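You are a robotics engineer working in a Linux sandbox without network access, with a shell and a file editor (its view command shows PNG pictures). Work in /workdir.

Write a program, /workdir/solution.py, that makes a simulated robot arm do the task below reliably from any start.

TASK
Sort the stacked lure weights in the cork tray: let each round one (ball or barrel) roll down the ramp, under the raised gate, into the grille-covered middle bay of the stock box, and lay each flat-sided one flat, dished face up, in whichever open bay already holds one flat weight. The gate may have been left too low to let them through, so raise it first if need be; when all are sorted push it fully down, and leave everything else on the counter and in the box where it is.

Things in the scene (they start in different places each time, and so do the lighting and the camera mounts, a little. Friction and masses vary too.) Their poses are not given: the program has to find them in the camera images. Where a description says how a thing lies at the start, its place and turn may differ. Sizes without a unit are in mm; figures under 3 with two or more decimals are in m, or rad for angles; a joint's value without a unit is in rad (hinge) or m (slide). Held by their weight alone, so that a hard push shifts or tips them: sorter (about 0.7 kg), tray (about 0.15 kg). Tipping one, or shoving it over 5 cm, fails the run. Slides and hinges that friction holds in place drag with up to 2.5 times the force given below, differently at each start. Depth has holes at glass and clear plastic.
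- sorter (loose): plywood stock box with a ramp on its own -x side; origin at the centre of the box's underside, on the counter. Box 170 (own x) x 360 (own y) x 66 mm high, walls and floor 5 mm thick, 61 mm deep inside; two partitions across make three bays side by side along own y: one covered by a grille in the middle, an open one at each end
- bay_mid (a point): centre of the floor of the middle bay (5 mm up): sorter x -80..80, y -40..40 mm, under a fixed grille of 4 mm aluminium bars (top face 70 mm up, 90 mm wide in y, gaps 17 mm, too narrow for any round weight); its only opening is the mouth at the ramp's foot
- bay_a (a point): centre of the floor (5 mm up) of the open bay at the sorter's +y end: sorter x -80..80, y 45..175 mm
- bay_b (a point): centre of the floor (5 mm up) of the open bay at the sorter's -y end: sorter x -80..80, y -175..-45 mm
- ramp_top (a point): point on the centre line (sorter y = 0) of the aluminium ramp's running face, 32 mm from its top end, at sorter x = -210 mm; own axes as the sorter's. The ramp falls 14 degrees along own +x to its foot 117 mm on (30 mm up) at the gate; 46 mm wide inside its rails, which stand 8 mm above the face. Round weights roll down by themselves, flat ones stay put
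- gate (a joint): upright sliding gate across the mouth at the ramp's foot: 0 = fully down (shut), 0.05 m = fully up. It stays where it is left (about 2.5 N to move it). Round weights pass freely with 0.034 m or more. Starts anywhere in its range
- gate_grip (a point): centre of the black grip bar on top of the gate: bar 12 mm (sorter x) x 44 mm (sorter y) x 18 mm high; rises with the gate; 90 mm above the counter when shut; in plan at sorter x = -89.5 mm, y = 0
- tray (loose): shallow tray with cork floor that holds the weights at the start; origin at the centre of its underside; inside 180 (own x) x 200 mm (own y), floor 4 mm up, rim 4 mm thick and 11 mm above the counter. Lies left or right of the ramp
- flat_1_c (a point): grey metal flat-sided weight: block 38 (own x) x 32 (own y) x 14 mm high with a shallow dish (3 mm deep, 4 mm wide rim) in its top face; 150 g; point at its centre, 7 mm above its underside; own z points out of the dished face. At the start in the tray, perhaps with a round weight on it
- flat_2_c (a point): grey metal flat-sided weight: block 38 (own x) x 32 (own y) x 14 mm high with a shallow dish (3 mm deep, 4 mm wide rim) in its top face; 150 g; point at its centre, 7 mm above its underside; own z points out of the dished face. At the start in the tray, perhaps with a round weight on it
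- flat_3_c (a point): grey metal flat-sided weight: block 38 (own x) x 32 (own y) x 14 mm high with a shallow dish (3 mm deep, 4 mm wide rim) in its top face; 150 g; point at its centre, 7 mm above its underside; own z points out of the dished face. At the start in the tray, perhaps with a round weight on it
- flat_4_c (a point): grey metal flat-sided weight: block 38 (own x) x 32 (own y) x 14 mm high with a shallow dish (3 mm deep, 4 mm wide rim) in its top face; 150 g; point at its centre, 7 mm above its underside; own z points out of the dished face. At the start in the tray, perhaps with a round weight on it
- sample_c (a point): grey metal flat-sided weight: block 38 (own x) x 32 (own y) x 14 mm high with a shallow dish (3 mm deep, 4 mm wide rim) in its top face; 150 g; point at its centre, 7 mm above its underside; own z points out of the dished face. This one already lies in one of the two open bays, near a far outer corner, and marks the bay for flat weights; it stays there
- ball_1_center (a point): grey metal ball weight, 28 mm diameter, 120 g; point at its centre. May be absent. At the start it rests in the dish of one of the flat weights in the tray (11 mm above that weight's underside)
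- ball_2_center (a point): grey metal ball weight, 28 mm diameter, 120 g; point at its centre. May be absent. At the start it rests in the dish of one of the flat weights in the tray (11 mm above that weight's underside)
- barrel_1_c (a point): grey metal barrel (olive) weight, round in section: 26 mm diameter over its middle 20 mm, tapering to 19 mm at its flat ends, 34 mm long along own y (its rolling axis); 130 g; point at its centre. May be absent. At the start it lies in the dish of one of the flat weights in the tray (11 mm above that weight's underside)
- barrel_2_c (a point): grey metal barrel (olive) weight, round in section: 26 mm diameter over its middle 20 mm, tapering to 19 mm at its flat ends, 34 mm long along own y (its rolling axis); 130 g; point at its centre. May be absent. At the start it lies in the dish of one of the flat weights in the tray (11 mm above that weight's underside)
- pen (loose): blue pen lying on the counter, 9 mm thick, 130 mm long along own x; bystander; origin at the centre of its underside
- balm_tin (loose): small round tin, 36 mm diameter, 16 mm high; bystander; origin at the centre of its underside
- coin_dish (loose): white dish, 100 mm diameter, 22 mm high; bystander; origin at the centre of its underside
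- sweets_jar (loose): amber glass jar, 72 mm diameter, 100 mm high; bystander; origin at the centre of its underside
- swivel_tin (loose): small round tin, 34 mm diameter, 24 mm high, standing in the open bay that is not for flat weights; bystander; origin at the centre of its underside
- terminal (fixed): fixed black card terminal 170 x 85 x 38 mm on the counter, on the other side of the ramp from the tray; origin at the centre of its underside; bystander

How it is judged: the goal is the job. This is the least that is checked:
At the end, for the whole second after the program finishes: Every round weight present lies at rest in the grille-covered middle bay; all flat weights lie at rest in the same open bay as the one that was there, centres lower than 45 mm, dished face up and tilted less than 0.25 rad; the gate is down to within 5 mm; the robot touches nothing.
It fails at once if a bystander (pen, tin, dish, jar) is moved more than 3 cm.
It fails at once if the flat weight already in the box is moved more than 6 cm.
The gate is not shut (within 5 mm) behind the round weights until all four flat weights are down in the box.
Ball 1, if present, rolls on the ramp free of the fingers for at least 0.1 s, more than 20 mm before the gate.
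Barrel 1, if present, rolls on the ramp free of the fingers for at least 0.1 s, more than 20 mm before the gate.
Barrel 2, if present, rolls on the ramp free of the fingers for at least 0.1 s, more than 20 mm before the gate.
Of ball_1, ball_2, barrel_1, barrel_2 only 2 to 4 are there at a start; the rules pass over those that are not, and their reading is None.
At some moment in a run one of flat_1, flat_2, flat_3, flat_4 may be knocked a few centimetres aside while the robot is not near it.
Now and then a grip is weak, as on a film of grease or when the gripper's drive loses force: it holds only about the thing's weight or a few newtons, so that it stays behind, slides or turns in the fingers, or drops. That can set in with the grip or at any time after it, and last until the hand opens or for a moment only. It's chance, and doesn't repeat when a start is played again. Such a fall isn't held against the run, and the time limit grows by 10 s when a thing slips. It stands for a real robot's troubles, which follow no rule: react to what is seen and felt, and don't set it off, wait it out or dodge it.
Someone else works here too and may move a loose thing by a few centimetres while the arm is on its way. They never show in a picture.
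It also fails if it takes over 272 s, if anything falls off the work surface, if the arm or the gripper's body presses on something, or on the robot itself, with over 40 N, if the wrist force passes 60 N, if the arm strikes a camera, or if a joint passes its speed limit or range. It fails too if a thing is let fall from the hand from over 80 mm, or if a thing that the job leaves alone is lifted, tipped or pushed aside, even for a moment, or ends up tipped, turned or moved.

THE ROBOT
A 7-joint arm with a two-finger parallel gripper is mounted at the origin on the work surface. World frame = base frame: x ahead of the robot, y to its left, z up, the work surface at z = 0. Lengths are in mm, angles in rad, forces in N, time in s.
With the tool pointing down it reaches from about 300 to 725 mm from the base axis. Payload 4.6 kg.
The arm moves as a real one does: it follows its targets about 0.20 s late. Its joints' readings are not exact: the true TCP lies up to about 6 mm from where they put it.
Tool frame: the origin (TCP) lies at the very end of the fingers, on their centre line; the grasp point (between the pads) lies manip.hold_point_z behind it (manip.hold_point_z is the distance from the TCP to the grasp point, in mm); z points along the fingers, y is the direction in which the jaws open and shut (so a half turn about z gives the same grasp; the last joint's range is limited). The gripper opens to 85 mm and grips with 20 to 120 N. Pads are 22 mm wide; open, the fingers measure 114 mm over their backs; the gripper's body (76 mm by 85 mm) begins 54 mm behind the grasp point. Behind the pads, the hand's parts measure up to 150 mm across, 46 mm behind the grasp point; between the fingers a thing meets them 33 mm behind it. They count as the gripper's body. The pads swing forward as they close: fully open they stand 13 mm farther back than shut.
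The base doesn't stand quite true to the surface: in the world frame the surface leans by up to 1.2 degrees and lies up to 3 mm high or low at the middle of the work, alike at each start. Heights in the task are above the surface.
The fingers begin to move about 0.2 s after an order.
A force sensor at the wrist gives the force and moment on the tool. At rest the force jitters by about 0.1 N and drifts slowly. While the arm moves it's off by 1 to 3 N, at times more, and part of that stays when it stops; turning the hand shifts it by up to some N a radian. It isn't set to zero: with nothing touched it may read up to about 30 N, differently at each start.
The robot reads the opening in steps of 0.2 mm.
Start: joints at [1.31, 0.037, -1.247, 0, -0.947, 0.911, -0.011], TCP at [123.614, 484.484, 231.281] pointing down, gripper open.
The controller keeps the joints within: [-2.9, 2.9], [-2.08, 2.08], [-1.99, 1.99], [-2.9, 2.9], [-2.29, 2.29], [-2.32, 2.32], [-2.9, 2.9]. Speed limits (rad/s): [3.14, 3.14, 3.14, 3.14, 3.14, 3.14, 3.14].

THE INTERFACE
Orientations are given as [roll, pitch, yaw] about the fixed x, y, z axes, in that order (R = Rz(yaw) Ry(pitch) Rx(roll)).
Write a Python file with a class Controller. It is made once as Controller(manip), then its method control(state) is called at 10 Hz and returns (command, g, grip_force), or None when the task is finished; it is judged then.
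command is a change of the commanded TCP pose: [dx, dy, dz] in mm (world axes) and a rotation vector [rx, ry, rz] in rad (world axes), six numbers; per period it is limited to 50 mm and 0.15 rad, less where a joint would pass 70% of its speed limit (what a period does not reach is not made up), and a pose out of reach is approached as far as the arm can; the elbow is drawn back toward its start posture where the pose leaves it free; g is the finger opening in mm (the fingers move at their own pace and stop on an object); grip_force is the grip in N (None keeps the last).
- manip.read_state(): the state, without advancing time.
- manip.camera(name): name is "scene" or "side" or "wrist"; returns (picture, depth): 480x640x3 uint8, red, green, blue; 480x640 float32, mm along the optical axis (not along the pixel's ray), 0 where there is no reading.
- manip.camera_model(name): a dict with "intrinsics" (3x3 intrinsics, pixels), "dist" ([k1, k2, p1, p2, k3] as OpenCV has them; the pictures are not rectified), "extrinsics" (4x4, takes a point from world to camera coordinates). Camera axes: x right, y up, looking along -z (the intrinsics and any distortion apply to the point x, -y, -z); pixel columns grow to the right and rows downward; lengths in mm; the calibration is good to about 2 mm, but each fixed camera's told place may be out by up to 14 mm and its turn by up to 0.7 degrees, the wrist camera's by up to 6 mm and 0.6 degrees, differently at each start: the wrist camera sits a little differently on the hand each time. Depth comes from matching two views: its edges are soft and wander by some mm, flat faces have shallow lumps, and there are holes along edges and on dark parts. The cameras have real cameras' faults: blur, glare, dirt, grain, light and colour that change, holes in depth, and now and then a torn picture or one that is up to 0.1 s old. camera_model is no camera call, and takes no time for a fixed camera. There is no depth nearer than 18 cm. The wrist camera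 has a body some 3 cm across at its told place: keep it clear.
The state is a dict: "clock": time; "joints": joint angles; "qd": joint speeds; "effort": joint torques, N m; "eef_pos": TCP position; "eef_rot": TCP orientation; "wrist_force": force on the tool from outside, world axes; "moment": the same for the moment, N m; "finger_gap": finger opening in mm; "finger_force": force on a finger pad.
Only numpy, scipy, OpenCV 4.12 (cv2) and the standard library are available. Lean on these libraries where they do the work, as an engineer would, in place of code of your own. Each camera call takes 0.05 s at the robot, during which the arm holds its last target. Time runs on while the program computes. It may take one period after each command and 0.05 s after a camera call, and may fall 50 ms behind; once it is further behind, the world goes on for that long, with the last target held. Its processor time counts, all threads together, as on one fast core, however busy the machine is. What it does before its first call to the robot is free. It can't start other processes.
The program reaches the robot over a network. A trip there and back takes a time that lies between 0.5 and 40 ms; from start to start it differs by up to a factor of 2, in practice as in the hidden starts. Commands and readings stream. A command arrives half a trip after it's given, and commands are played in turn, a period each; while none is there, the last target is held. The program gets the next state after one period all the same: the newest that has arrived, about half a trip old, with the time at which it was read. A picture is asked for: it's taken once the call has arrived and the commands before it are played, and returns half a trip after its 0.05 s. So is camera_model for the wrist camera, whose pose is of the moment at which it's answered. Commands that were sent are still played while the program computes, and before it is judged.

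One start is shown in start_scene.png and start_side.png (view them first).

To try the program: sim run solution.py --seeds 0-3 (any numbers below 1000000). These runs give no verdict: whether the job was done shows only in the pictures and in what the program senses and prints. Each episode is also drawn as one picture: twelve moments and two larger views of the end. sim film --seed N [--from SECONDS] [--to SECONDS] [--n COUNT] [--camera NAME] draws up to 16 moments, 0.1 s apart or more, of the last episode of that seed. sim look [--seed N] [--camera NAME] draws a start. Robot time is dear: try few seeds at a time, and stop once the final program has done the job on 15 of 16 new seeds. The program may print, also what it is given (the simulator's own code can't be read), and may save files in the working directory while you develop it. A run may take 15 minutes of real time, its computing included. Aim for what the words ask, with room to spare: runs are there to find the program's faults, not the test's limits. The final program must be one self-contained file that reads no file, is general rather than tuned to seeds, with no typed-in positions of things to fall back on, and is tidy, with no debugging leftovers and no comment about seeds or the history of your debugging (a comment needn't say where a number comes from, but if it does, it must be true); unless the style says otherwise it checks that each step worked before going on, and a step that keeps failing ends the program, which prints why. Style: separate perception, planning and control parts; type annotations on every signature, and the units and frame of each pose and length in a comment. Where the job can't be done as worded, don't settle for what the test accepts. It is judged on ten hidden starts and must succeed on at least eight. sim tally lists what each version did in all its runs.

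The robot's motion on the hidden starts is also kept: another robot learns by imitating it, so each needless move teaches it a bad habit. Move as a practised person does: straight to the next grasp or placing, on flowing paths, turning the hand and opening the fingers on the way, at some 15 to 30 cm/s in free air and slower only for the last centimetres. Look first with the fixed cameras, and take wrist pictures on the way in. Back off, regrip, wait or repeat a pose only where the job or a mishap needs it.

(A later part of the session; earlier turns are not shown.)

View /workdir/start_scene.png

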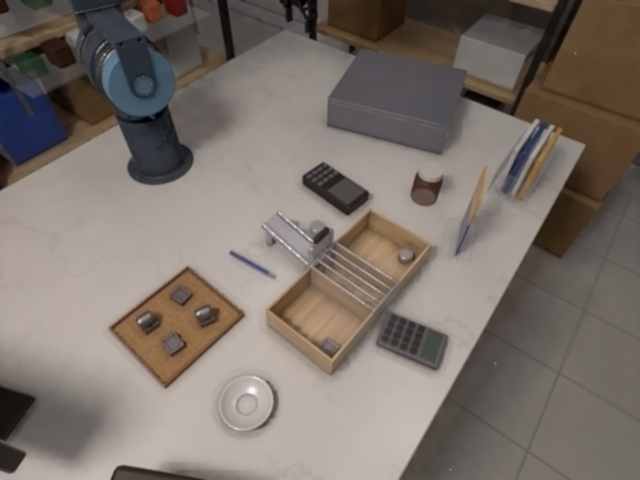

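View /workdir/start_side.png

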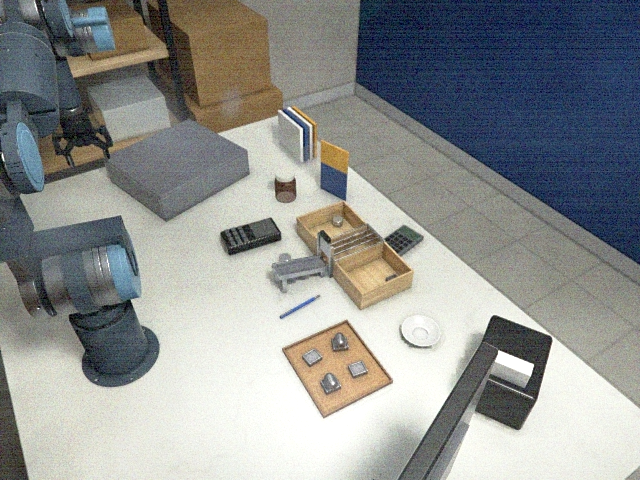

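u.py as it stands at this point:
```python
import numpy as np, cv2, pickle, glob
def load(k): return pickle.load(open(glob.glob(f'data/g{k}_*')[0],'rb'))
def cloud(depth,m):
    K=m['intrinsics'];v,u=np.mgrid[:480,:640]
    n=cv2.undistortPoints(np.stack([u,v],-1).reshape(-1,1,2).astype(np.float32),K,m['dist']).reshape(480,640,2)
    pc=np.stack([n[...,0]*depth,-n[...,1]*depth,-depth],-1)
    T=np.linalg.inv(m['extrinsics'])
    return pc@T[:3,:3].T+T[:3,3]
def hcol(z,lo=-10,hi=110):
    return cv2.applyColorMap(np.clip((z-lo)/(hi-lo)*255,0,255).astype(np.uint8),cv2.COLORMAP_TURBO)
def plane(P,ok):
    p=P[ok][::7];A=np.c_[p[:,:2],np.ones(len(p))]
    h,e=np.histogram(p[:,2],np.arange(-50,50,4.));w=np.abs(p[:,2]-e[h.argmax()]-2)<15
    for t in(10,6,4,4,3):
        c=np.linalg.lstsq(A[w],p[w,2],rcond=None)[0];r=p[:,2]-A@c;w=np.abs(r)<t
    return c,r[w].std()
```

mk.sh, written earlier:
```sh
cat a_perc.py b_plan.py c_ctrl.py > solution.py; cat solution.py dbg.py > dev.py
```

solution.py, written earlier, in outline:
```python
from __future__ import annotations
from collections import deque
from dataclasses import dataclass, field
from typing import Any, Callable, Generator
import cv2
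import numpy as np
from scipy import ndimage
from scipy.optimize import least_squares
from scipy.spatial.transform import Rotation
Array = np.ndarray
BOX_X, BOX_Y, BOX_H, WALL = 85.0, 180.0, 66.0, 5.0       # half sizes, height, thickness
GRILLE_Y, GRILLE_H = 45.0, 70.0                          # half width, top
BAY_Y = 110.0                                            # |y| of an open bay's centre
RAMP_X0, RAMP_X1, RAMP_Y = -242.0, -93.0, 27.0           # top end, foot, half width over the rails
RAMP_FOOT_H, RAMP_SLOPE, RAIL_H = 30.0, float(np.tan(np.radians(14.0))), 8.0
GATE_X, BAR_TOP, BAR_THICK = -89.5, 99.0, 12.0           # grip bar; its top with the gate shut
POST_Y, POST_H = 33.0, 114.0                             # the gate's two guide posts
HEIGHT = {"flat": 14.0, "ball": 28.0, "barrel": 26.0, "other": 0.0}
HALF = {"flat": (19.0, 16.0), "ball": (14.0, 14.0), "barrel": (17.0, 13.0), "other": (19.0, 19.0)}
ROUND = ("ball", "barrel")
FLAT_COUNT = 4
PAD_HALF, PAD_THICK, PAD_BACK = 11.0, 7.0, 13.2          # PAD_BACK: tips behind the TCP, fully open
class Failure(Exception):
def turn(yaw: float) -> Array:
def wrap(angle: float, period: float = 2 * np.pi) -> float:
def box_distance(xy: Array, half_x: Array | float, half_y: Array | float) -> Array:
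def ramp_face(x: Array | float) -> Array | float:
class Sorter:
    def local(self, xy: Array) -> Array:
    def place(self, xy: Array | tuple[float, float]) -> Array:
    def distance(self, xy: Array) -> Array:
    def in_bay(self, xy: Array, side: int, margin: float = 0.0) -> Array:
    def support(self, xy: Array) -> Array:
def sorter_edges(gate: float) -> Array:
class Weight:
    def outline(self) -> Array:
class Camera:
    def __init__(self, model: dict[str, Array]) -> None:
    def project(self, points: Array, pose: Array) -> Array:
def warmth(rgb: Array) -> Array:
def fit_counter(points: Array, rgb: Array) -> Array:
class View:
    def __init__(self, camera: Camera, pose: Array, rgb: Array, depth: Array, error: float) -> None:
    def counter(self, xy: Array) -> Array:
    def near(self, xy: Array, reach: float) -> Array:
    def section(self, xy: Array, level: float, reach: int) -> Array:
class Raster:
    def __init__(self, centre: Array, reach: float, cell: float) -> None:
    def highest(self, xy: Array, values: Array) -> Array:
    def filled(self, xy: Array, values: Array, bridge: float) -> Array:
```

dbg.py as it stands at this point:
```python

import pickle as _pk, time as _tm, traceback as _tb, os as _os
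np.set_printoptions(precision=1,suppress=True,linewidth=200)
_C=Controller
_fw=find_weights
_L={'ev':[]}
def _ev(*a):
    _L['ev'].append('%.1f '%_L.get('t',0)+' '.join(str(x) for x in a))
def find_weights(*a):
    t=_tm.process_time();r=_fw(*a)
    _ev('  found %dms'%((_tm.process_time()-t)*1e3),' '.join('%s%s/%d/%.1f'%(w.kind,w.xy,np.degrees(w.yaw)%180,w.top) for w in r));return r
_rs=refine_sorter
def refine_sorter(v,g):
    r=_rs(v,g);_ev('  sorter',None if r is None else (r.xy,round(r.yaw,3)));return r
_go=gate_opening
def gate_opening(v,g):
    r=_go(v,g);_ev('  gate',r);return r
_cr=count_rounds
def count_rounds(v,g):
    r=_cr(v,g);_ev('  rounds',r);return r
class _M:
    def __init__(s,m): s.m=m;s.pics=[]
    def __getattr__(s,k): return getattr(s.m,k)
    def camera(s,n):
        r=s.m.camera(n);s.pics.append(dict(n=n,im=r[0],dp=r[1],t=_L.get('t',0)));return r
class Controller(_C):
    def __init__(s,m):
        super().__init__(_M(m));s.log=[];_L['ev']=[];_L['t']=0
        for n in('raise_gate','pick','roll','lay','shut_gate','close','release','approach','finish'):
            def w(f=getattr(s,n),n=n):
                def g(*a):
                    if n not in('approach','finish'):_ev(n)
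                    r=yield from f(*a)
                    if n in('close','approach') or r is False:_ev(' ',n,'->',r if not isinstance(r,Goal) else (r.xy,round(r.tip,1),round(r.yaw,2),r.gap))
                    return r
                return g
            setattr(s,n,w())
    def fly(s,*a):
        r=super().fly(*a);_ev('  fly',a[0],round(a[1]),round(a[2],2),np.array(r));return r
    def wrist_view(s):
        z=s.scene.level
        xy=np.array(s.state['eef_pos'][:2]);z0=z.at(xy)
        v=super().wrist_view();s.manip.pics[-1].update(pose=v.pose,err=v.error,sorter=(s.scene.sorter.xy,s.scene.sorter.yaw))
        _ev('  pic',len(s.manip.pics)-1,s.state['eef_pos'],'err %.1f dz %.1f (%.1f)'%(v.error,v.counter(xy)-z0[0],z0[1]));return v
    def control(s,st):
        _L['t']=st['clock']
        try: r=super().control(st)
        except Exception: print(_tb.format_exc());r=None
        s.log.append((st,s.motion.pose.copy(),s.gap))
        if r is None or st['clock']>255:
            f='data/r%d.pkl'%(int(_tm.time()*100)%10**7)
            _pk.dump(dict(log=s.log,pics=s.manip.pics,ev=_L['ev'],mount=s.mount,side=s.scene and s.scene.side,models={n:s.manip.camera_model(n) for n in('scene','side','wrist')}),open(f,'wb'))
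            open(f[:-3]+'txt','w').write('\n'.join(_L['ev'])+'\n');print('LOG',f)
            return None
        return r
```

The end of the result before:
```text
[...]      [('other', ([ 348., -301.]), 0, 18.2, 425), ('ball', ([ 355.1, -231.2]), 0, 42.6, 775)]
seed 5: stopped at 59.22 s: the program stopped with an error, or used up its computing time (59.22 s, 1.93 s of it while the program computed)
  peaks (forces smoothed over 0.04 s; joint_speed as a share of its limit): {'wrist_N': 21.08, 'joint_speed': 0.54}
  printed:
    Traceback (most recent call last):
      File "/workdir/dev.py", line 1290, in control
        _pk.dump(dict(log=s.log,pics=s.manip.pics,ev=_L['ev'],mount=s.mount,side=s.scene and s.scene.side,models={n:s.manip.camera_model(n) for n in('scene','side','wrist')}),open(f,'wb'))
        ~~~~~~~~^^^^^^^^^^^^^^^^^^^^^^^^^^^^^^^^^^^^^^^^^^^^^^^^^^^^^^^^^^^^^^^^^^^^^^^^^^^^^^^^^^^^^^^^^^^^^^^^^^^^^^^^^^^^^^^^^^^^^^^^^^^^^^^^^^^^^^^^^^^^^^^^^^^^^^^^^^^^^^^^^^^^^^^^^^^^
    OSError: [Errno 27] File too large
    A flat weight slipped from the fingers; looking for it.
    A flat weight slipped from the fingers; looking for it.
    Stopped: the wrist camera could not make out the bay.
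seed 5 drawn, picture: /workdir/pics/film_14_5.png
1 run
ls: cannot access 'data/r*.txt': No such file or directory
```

```bash
cd /workdir; ls -la data/r*; rm data/r*; wc -l *.py; python3 - <<'E'
s=open('dbg.py').read()
s=s.replace("""            _pk.dump(dict(log=s.log,pics=s.manip.pics,""","""            for i,p in enumerate(s.manip.pics):
                p['im']=cv2.imencode('.jpg',p['im'][...,::-1],[1,92])[1];p['dp']=cv2.imencode('.png',(p['dp']*10).clip(0,65000).round().astype(np.uint16))[1]
            _pk.dump(dict(log=s.log,pics=s.manip.pics,""")
open('dbg.py','w').write(s)
E
sh mk.sh
```

View /workdir/pics/film_14_5.png

```text
-rw-r--r-- 1 agent agent 67108864 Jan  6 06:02 data/r1534363.pkl
   567 a_perc.py
   214 b_plan.py
   457 c_ctrl.py
    55 dbg.py
  1293 dev.py
    50 explore.py
    13 grab.py
    43 p1.py
    15 p2.py
  1238 solution.py
    26 t1.py
    16 u.py
    12 v1.py
    15 v2.py
    10 v3.py
    37 v4.py
  4061 total
```

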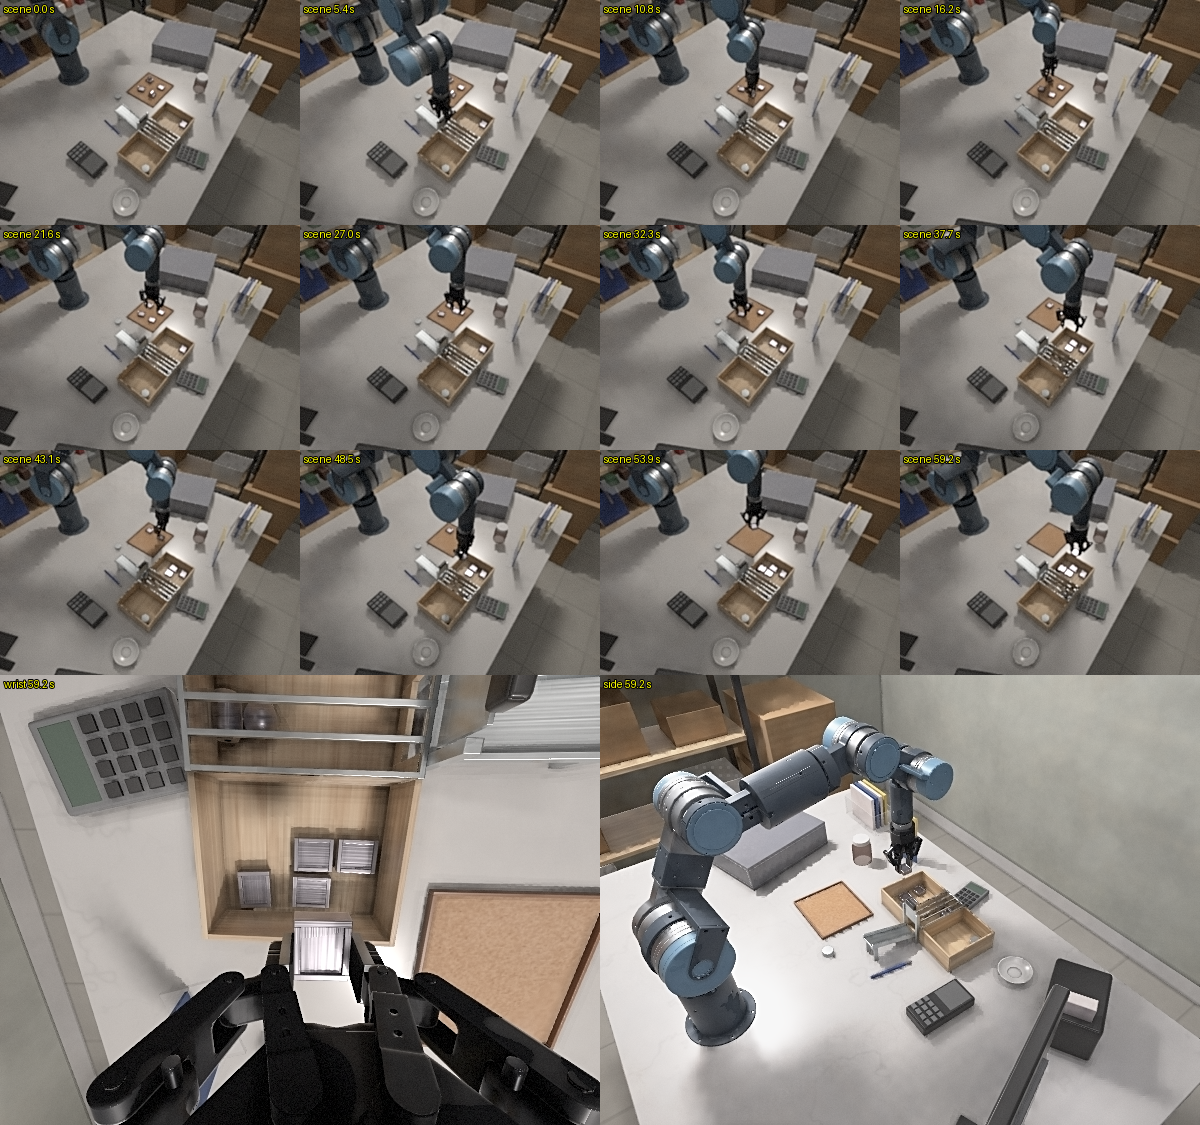

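```bash
cd /workdir; sim run dev.py --seeds 5-5; cat $(ls -t data/r*.txt | head -1)
```

```text
seed 5: ran (55.03 s, 1.57 s of it while the program computed)
  peaks (forces smoothed over 0.04 s; joint_speed as a share of its limit): {'wrist_N': 21.85, 'joint_speed': 0.54}
  printed:
    Done: 2 round and 4 flat weights sorted, gate shut.
    LOG data/r1544309.pkl
seed 5 drawn, picture: /workdir/pics/film_15_5.png
1 run
0.0   sorter (array([669.9, -77.4]), -0.022)
0.0   sorter (array([667.5, -69.4]), -0.031)
0.0   gate 12.316169738769531
0.0   gate 8.725433349609375
0.0 raise_gate
0.0   fly [579.2 -71. ] 171 1.54 [0.  3.8 3.6]
3.7   pic 3 [530.  -11.3 168.4] err 9.5 dz -4.2 (3.6)
3.7   sorter (array([669.6, -74.2]), -0.033)
3.7   gate None
4.6   pic 4 [579.9 -70.3 158.8] err 0.8 dz -1.0 (0.9)
4.6   sorter (array([668.9, -72.6]), -0.033)
4.6   gate 11.647392272949219
4.6   approach -> (array([579.4, -69.6]), 96.6, 1.54, 34.0)
5.2 close
5.7   close -> 11.084
6.6 release
7.5   pic 5 [580.2 -69.6 176.1] err 0.6 dz 0.4 (0.9)
7.5   sorter (array([666.6, -72.9]), -0.037)
7.5   gate 43.83973693847656
7.5   approach -> None
7.5 pick
7.5   fly [474. 144.] 112 -0.04 [0.  1.9 1.7]
8.9   pic 6 [513.2  65.9 158. ] err 16.0 dz 0.0 (0.6)
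8.9   found 67ms barrel[481.1 140.9]/99/40.6 flat[488. 219.]/4/17.9 flat[407. 143.]/20/17.5 ball[403.1 225.6]/0/42.8
9.8   pic 7 [481.6 140.1  95.4] err 0.9 dz 0.1 (0.7)
9.8   found 63ms barrel[481.3 140.1]/98/40.4 flat[408.1 141.9]/20/17.2 flat[488.1 217.9]/4/17.9
9.8   approach -> (array([481.3, 140.1]), 20.9, 0.14, 54.0)
10.5 close
11.0   close -> 33.415
11.0 roll
11.0   fly [461.7 -65.2] 135 -0.04 [0.2 1.1 1.1]
12.5   pic 8 [462.5 -59.6 122.4] err 2.6 dz -0.3 (0.9)
12.5   sorter (array([666.9, -74.1]), -0.036)
12.5   approach -> (array([462.1, -66.7]), 70.7, -0.04, 47.415)
13.0 release
13.3 pick
13.3   fly [403.1 225.6] 113 -0.04 [0.2 1.6 1.5]
14.6   pic 9 [424.6 122.7 108.8] err 13.9 dz 0.1 (0.8)
14.6   found 92ms flat[406.1 141.6]/20/17.8 flat[488.1 217.6]/4/17.7 flat[481.1 139.6]/8/17.8 ball[402.9 224.6]/0/42.8
15.5   pic 10 [403.7 223.8  96.7] err 0.9 dz -0.1 (0.9)
15.5   found 99ms flat[406.9 140.6]/20/17.8 flat[480.9 139.6]/8/17.7 flat[488.9 217.6]/4/17.9 ball[403.  223.9]/0/42.7
15.5   approach -> (array([403. , 223.9]), 22.2, -0.04, 48.0)
16.2 close
16.7   close -> 26.243000000000002
16.7 roll
16.7   fly [462.1 -66.7] 135 -0.04 [0.2 1.6 1.6]
18.7   pic 11 [462.1 -64.7 122.1] err 1.2 dz -0.4 (0.9)
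18.7   sorter (array([668.9, -74.2]), -0.036)
18.7   approach -> (array([464.1, -66.9]), 70.7, -0.04, 40.243)
19.2 release
19.5 pick
19.5   fly [480.9 139.6] 112 -1.43 [0.2 1.6 1.6]
21.5   pic 12 [481.3 137.7  96.1] err 1.6 dz -0.1 (0.6)
21.5   found 107ms flat[487.9 216.6]/4/17.5 flat[405.9 140.6]/20/17.7 flat[480.9 139.6]/8/17.8
21.5   approach -> (array([480.9, 139.6]), 7.3, -1.43, 58.0)
22.3 close
22.8   close -> 37.653
22.8 lay
22.8   fly [662.2  74.1] 135 -1.61 [0.3 1.  1.1]
24.3   pic 13 [657.4  76.6 116.7] err 2.2 dz 0.5 (0.9)
24.3   sorter (array([668.2, -74.5]), -0.035)
24.3   found 39ms flat[719.1  71.5]/92/18.8
24.3   approach -> (array([661.4,  73.9]), 10.0, -1.61, 44.653)
25.2 release
25.5 pick
25.5   fly [405.9 140.6] 112 -1.22 [0.5 1.4 1.6]
27.5   pic 14 [411.2 139.5  97.2] err 2.7 dz -0.3 (0.8)
27.5   found 110ms flat[405.9 140.6]/20/17.9 flat[401.9 222.6]/172/17.4 other[334.9  17.6]/0/16.8 flat[492.9 218.6]/92/17.2
27.5   approach -> (array([405.9, 140.6]), 7.4, -1.22, 58.0)
28.3 close
28.8   close -> 37.49
28.8 lay
28.8   fly [660.1  35.9] 135 -1.61 [0.2 1.4 1.5]
30.7   pic 15 [656.7  37.7 116.3] err 2.1 dz -3.0 (0.9)
30.7   sorter (array([668.3, -75.1]), -0.045)
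30.7   found 27ms flat[721.2  68.8]/92/18.5
30.7   approach -> (array([661.2,  35.3]), 10.0, -1.62, 44.49)
31.6 release
31.9 pick
31.9   fly [492.9 218.6] 112 0.03 [0.3 1.9 2. ]
34.3   pic 16 [494.7 216.8  95.5] err 1.8 dz -0.8 (0.7)
34.3   found 51ms flat[487.9 217.6]/4/17.9 flat[404.9 225.6]/172/17.1
34.3   approach -> (array([487.9, 217.6]), 7.4, 0.07, 52.0)
35.0 close
35.5   close -> 31.459
35.5 lay
35.5   fly [659.5  -2.6] 135 1.53 [0.3 1.7 1.8]
37.7   pic 17 [657.6   0.1 117.2] err 2.2 dz -0.4 (0.9)
37.7   sorter (array([668.7, -73. ]), -0.035)
37.7   found 73ms flat[719.5  71.9]/92/18.9 flat[661.5  36.9]/176/18.9 flat[661.5  74.9]/0/18.8
37.7   fly [618.6  38.8] 135 -0.04 [0.  1.8 1.6]
39.9   pic 18 [619.4  38.  117.3] err 1.3 dz -0.5 (0.8)
39.9   sorter (array([669. , -74.1]), -0.036)
39.9   found 151ms flat[661.9  74.9]/0/18.8 flat[719.9  71.9]/92/18.8 flat[661.9  35.9]/176/18.8
39.9   approach -> (array([618.9,  37.8]), 10.0, -0.04, 38.459)
40.9 release
41.2 pick
41.2   fly [404.9 225.6] 112 1.43 [0.5 1.7 2. ]
43.6   pic 19 [406.2 224.3  96.6] err 1.4 dz -0.9 (0.9)
43.6   found 39ms flat[402.9 224.6]/172/17.7
43.6   approach -> (array([402.9, 224.6]), 7.2, 1.43, 58.0)
44.3 close
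44.8   close -> 37.49
44.8 lay
44.8   fly [659.5  -1.7] 135 1.54 [0.3 1.8 1.9]
47.1   pic 20 [657.1   0.5 116.2] err 1.8 dz -0.3 (0.9)
47.1   sorter (array([668.6, -73.1]), -0.036)
47.1   found 128ms flat[719.6  72.8]/92/18.9 flat[661.6  36.8]/176/18.7 flat[618.6  38.8]/176/18.9 flat[661.6  74.8]/0/18.9
47.1   approach -> (array([659.2,  -0.7]), 10.0, 1.53, 44.49)
48.1 release
48.4 shut_gate
48.4   fly [579.2 -69.9] 215 -0.04 [0.4 1.8 2. ]
50.8   pic 21 [580.8 -68.4 199.5] err 1.7 dz -0.7 (0.9)
50.8   sorter (array([668.9, -74.1]), -0.036)
50.8   gate 43.921630859375
50.8   found 171ms flat[618.9  37.9]/176/18.9 flat[661.9  74.9]/4/18.4 flat[719.9  71.9]/92/18.7 flat[661.9  35.9]/176/18.8 flat[659.9  -1.1]/176/18.5
50.8   rounds 3
50.8   approach -> (array([579.4, -70.8]), 145.9, -0.04, 0.0)
53.4   pic 22 [580.1 -70.8 144. ] err 0.6 dz 0.1 (0.9)
53.4   sorter (array([670.2, -74. ]), -0.036)
53.4   gate -0.311492919921875
```

```bash
cd /workdir; cat > rp.py <<'E'
import pickle,glob,sys,time,numpy as np,cv2
from solution import *
from u import hcol
np.set_printoptions(precision=1,suppress=True,linewidth=220)
def run(f):
    d=pickle.load(open(glob.glob(f'data/r*{f}.pkl')[0],'rb'));d['cam']=Camera(d['models']['wrist']);return d
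def raw(d,i):
    p=d['pics'][i];return cv2.imdecode(p['im'],1)[...,::-1].copy(),cv2.imdecode(p['dp'],-1).astype(np.float32)/10
def view(d,i):
    p=d['pics'][i];return View(d['cam'],p['pose'],*raw(d,i),p['err']),Sorter(*p['sorter'])
def show(d,ids,f='o.png',hi=60):
    T=[]
    for i in ids:
        v,s=view(d,i);h=hcol(np.nan_to_num(v.heights),-5,hi);h[np.isnan(v.heights)]=0;T.append(np.hstack([raw(d,i)[0][...,::-1],h])[:400])
    cv2.imwrite(f,np.vstack(T))
if __name__=='__main__': show(run(sys.argv[1]),[int(a) for a in sys.argv[2:]])
E
python3 rp.py 1544309 14 15 17 21
python3 - <<'E'
from rp import *
d=run('1544309')
for st,c,g in d['log']:
    if 4.5<st['clock']<7.6 or 10<st['clock']<11.6 or 24.6<st['clock']<26 or 51<st['clock']: print('%.2f'%st['clock'],st['eef_pos'],c,st['wrist_force'],g,'%.1f %.1f'%(st['finger_gap'],st['finger_force']))
E
```

View /workdir/o.png

```text
4.52 [578.1 -69.  164.7] [580.2 -71.3 135.9   1.5] [  3.2 -18.2  -3.2] 34.0 34.1 0.0
4.62 [579.9 -70.3 158.8] [580.1 -71.  122.    1.5] [  4.1 -17.8  -3.1] 34.0 34.1 0.0
4.80 [580.  -70.9 141.9] [579.8 -70.5 108.8   1.5] [  3.  -18.1  -4.3] 34.0 34.1 0.0
4.90 [580.4 -71.  133.8] [579.6 -69.9  98.    1.5] [  3.4 -17.4  -3.5] 34.0 34.1 0.0
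5.00 [580.3 -71.  122.6] [579.4 -69.6  91.    1.5] [  2.9 -17.8  -4.1] 34.0 34.1 0.0
5.10 [579.9 -70.8 110.8] [579.4 -69.6  88.6   1.5] [  3.8 -16.8  -3.7] 34.0 34.1 0.0
5.20 [579.6 -70.3 100.8] [579.4 -69.6  88.6   1.5] [  3.8 -18.3  -3.7] 0.0 34.1 0.0
5.30 [579.4 -69.9  94.2] [579.4 -69.6  88.6   1.5] [  4.  -18.6  -4.5] 0.0 34.1 0.0
5.40 [579.4 -69.8  90.9] [579.4 -69.6  88.6   1.5] [  3.6 -18.2  -4.2] 0.0 34.1 0.0
5.50 [579.6 -69.7  89.7] [579.4 -69.6  88.6   1.5] [  3.7 -18.2  -3.7] 0.0 24.4 0.0
5.60 [579.8 -69.6  89.3] [579.4 -69.6  88.6   1.5] [ -0.1 -18.1   1.3] 0.0 11.1 34.1
5.70 [579.8 -69.6  89.2] [579.4 -69.6  89.9   1.5] [  2.6 -18.8   0.8] 0.0 11.1 34.0
5.80 [579.8 -69.6  89.2] [579.4 -69.6  93.8   1.5] [  2.6 -18.8   1.5] 0.0 11.1 34.0
5.90 [579.8 -69.6  89.2] [579.4 -69.6  99.6   1.5] [  2.7 -19.1   1.2] 0.0 11.1 34.0
6.00 [579.2 -69.5  89.6] [579.4 -69.6 106.4   1.5] [  4.  -18.6 -10.4] 0.0 11.1 32.3
6.10 [578.6 -69.4  92.9] [579.4 -69.6 113.    1.5] [  3.3 -18.  -10.6] 0.0 11.1 32.8
6.20 [578.9 -69.5  98.8] [579.4 -69.6 118.5   1.5] [  2.8 -18.7 -10.5] 0.0 11.1 33.2
6.30 [579.2 -69.5 105.4] [579.4 -69.6 122.    1.5] [  2.4 -18.3 -10.5] 0.0 11.1 33.4
6.40 [579.4 -69.5 111.8] [579.4 -69.6 122.9   1.5] [  3.1 -18.2 -10.5] 0.0 11.1 33.4
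6.50 [579.6 -69.5 117.1] [579.4 -69.6 122.9   1.5] [  3.8 -18.5 -10.3] 0.0 11.1 33.4
6.60 [579.6 -69.5 120.4] [579.4 -69.6 122.9   1.5] [  3.2 -18.1 -10.3] 34.0 11.1 33.4
6.70 [579.6 -69.5 122. ] [579.4 -69.6 122.9   1.5] [  3.3 -18.2  -9.9] 34.0 11.1 33.2
6.80 [579.5 -69.5 122.6] [579.4 -69.6 122.9   1.5] [  3.1 -18.6 -10.2] 34.0 11.1 33.1
6.90 [579.9 -69.6 123.3] [579.4 -69.6 129.    1.5] [  3.6 -18.2  -3.8] 34.0 20.7 0.0
7.00 [580.  -69.6 123.7] [579.4 -69.6 145.    1.5] [  3.7 -18.2  -3.8] 34.0 33.6 0.0
7.10 [579.8 -69.6 125.5] [579.4 -69.6 164.8   1.5] [  3.4 -18.4  -4.3] 34.0 34.1 0.0
7.20 [579.5 -69.5 132.9] [579.4 -69.6 180.8   1.5] [  2.8 -17.6  -4. ] 34.0 34.1 0.0
7.30 [579.7 -69.6 146.8] [579.4 -69.6 186.9   1.5] [  3.4 -18.5  -3.4] 34.0 34.1 0.0
7.40 [580.1 -69.6 163.1] [579.4 -69.6 186.9   1.5] [  3.9 -19.8  -2.6] 34.0 34.1 0.0
7.50 [580.2 -69.6 176.1] [578.7 -68.1 186.3   1.5] [  4.6 -18.5  -2.8] 48.0 34.1 0.0
10.06 [481.  140.8  72.2] [481.2 140.5  36.8   0.2] [  4.6 -18.9  -3.1] 54.0 47.9 0.0
10.16 [481.6 141.   64.5] [481.3 140.2  24.5   0.1] [  4.3 -18.4  -2.5] 54.0 47.9 0.0
10.26 [481.6 141.   52.3] [481.3 140.1  16.5   0.1] [  4.5 -19.3  -3.8] 54.0 53.8 0.0
10.36 [481.4 140.9  39. ] [481.3 140.1  13.7   0.1] [  4.  -18.2  -3.6] 54.0 54.0 0.0
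10.46 [481.2 140.8  27.7] [481.3 140.1  13.7   0.1] [  4.2 -17.9  -4.1] 0.0 54.0 0.0
10.56 [481.1 140.6  20.1] [481.3 140.1  13.7   0.1] [  4.2 -18.6  -3.6] 0.0 54.0 0.0
10.66 [481.2 140.4  16.3] [481.3 140.1  13.7   0.1] [  4.5 -18.5  -3.9] 0.0 54.0 0.0
10.76 [481.4 140.3  14.9] [481.3 140.1  13.7   0.1] [  4.8 -18.4  -3.4] 0.0 44.5 0.0
10.86 [481.5 140.3  14.5] [481.3 140.1  13.7   0.1] [  3.  -18.6   6. ] 0.0 33.4 23.5
10.96 [481.7 140.3  14.5] [481.3 140.1  18.3   0.1] [  2.8 -18.7   4.9] 0.0 33.4 23.4
11.06 [481.8 140.4  14.5] [481.3 140.1  31.4   0.1] [  2.9 -19.1   5.4] 0.0 33.4 23.4
11.16 [481.8 140.4  14.9] [481.2 139.   50.9   0.1] [  4.9 -18.2  -5.8] 0.0 33.4 22.4
11.26 [481.  140.1  20.4] [480.4 130.6  73.6   0.1] [  4.  -17.8  -6.3] 0.0 33.4 22.4
11.36 [481.1 139.7  33.1] [478.8 114.4  96.1   0.1] [  4.6 -17.8  -6.1] 0.0 33.4 22.4
11.46 [481.4 136.5  51.3] [476.7  91.8 114.7   0.1] [  3.9 -17.9  -5.2] 0.0 33.4 22.4
11.56 [481.  127.7  72.3] [474.1  64.7 126.4   0.1] [  4.3 -17.4  -5.1] 0.0 33.4 22.4
24.62 [662.2  74.6  91.3] [661.5  73.9  46.1  -1.6] [  4.7 -19.3  -5. ] 0.0 37.5 20.2
24.73 [662.3  74.5  78.8] [661.4  73.9  30.9  -1.6] [  4.3 -19.8  -6. ] 0.0 37.5 20.2
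24.82 [662.   74.2  63.6] [661.4  73.9  17.8  -1.6] [  4.7 -19.4  -5.1] 0.0 37.5 20.2
24.93 [661.7  74.1  48.1] [661.4  73.9   7.6  -1.6] [  4.3 -19.6  -5.4] 0.0 37.5 20.2
25.02 [661.6  74.   33.4] [661.4  73.9   1.2  -1.6] [  4.5 -19.9  -5.1] 0.0 37.5 20.2
25.12 [661.5  74.   20.7] [661.4  73.9  -1.2  -1.6] [  4.8 -19.8  -4.5] 0.0 37.5 20.2
25.23 [661.5  73.9  10.8] [661.4  73.9  -1.2  -1.6] [  4.4 -20.   -5.5] 44.653 37.5 20.2
25.32 [661.4  73.9   4.3] [661.4  73.9  -1.2  -1.6] [  4.5 -19.5  -5.6] 44.653 37.5 20.2
25.43 [661.5  74.    1.1] [661.4  73.9  -1.2  -1.6] [  4.4 -19.3  -5.6] 44.653 37.5 20.2
25.52 [661.7  74.    0. ] [661.4  73.9   3.5  -1.6] [  4.4 -19.5  -3.8] 44.653 44.5 0.0
25.62 [661.9  74.   -0.3] [661.4  73.9  16.7  -1.6] [  4.2 -19.6  -3.4] 44.653 44.7 0.0
25.73 [661.8  74.   -0.1] [661.4  73.9  36.1  -1.6] [  4.7 -19.2  -4. ] 44.653 44.7 0.0
25.82 [661.   73.9   5.5] [661.4  73.9  58.5  -1.6] [  4.1 -19.8  -4.3] 44.653 44.7 0.0
25.93 [661.3  73.9  18.4] [660.6  74.1  79.9  -1.6] [  3.9 -19.   -3.9] 58.0 44.7 0.0
51.13 [579.1 -69.7 179.5] [579.3 -70.4 154.1  -0. ] [  4.3 -18.8  -2.5] 0.0 0.0 0.0
51.23 [579.5 -69.8 175.1] [579.4 -70.7 142.7  -0. ] [  4.2 -19.2  -2.8] 0.0 0.0 0.0
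51.33 [579.6 -70.  166.5] [579.4 -70.8 133.1  -0. ] [  4.  -17.6  -3. ] 0.0 0.0 0.0
51.43 [579.6 -70.3 155.6] [579.4 -70.8 126.5  -0. ] [  4.2 -17.5  -4.4] 0.0 0.0 0.0
51.53 [579.5 -70.5 144.8] [579.4 -70.8 121.2  -0. ] [  3.9 -18.3  -3.8] 0.0 0.0 0.0
51.63 [579.5 -70.6 135.7] [579.4 -70.8 115.4  -0. ] [  3.1 -17.4   2.3] 0.0 0.0 2.6
51.73 [579.4 -70.6 128.8] [579.4 -70.8 109.7  -0. ] [  1.5 -17.6   1.8] 0.0 -0.0 2.6
51.83 [579.3 -70.6 122.5] [579.4 -70.8 104.4  -0. ] [ -0.2 -17.8   1.3] 0.0 -0.0 2.6
51.93 [579.2 -70.6 116.5] [579.4 -70.8  99.8  -0. ] [ -0.  -17.3   1.6] 0.0 -0.0 2.6
52.03 [579.1 -70.6 110.8] [579.4 -70.8  96.3  -0. ] [  0.1 -17.2   2. ] 0.0 -0.0 2.6
52.13 [579.  -70.6 105.6] [579.4 -70.8  94.1  -0. ] [ -0.9 -17.2   1.9] 0.0 -0.0 2.6
52.23 [578.9 -70.6 101.1] [579.4 -70.8  93.4  -0. ] [ -0.6 -17.8   1.6] 0.0 -0.0 2.6
52.33 [579.1 -70.6  97.6] [579.4 -70.8  93.   -0. ] [  0.2 -17.9   1.2] 0.0 -0.0 2.6
52.43 [579.2 -70.7  95.4] [579.4 -70.8  92.7  -0. ] [  0.1 -17.7   1.7] 0.0 -0.0 2.6
52.53 [579.3 -70.7  94.1] [579.4 -70.8  92.3  -0. ] [ -0.2 -18.3   1.5] 0.0 -0.0 2.5
52.63 [579.4 -70.7  93.5] [579.4 -70.8  92.   -0. ] [ -0.5 -18.1   1.4] 0.0 -0.0 2.5
52.73 [579.5 -70.7  93.3] [579.4 -70.8  96.   -0. ] [ -2.7 -17.9   9.7] 0.0 0.0 6.6
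52.83 [579.7 -70.7  93.3] [579.4 -70.8 107.   -0. ] [ -2.3 -17.7  11.3] 0.0 0.0 7.5
52.93 [579.8 -70.7  93.4] [579.4 -70.8 122.   -0. ] [ -0.2 -18.3   0.4] 0.0 0.0 2.2
53.03 [580.1 -70.8  97.3] [579.4 -70.8 137.   -0. ] [  4.6 -18.6  -4.7] 0.0 0.0 0.0
53.13 [579.8 -70.7 107.5] [579.4 -70.8 148.   -0. ] [  3.8 -18.6  -4.4] 0.0 0.0 0.0
53.23 [580.  -70.8 121.1] [579.4 -70.8 152.   -0. ] [  3.9 -18.5  -2.9] 0.0 0.0 0.0
53.33 [580.2 -70.8 134.4] [579.4 -70.8 152.   -0. ] [  4.9 -19.1  -3.4] 0.0 0.0 0.0
53.43 [580.1 -70.8 144. ] [579.4 -70.8 152.   -0. ] [  4.  -19.1  -3. ] 0.0 0.0 0.0
```

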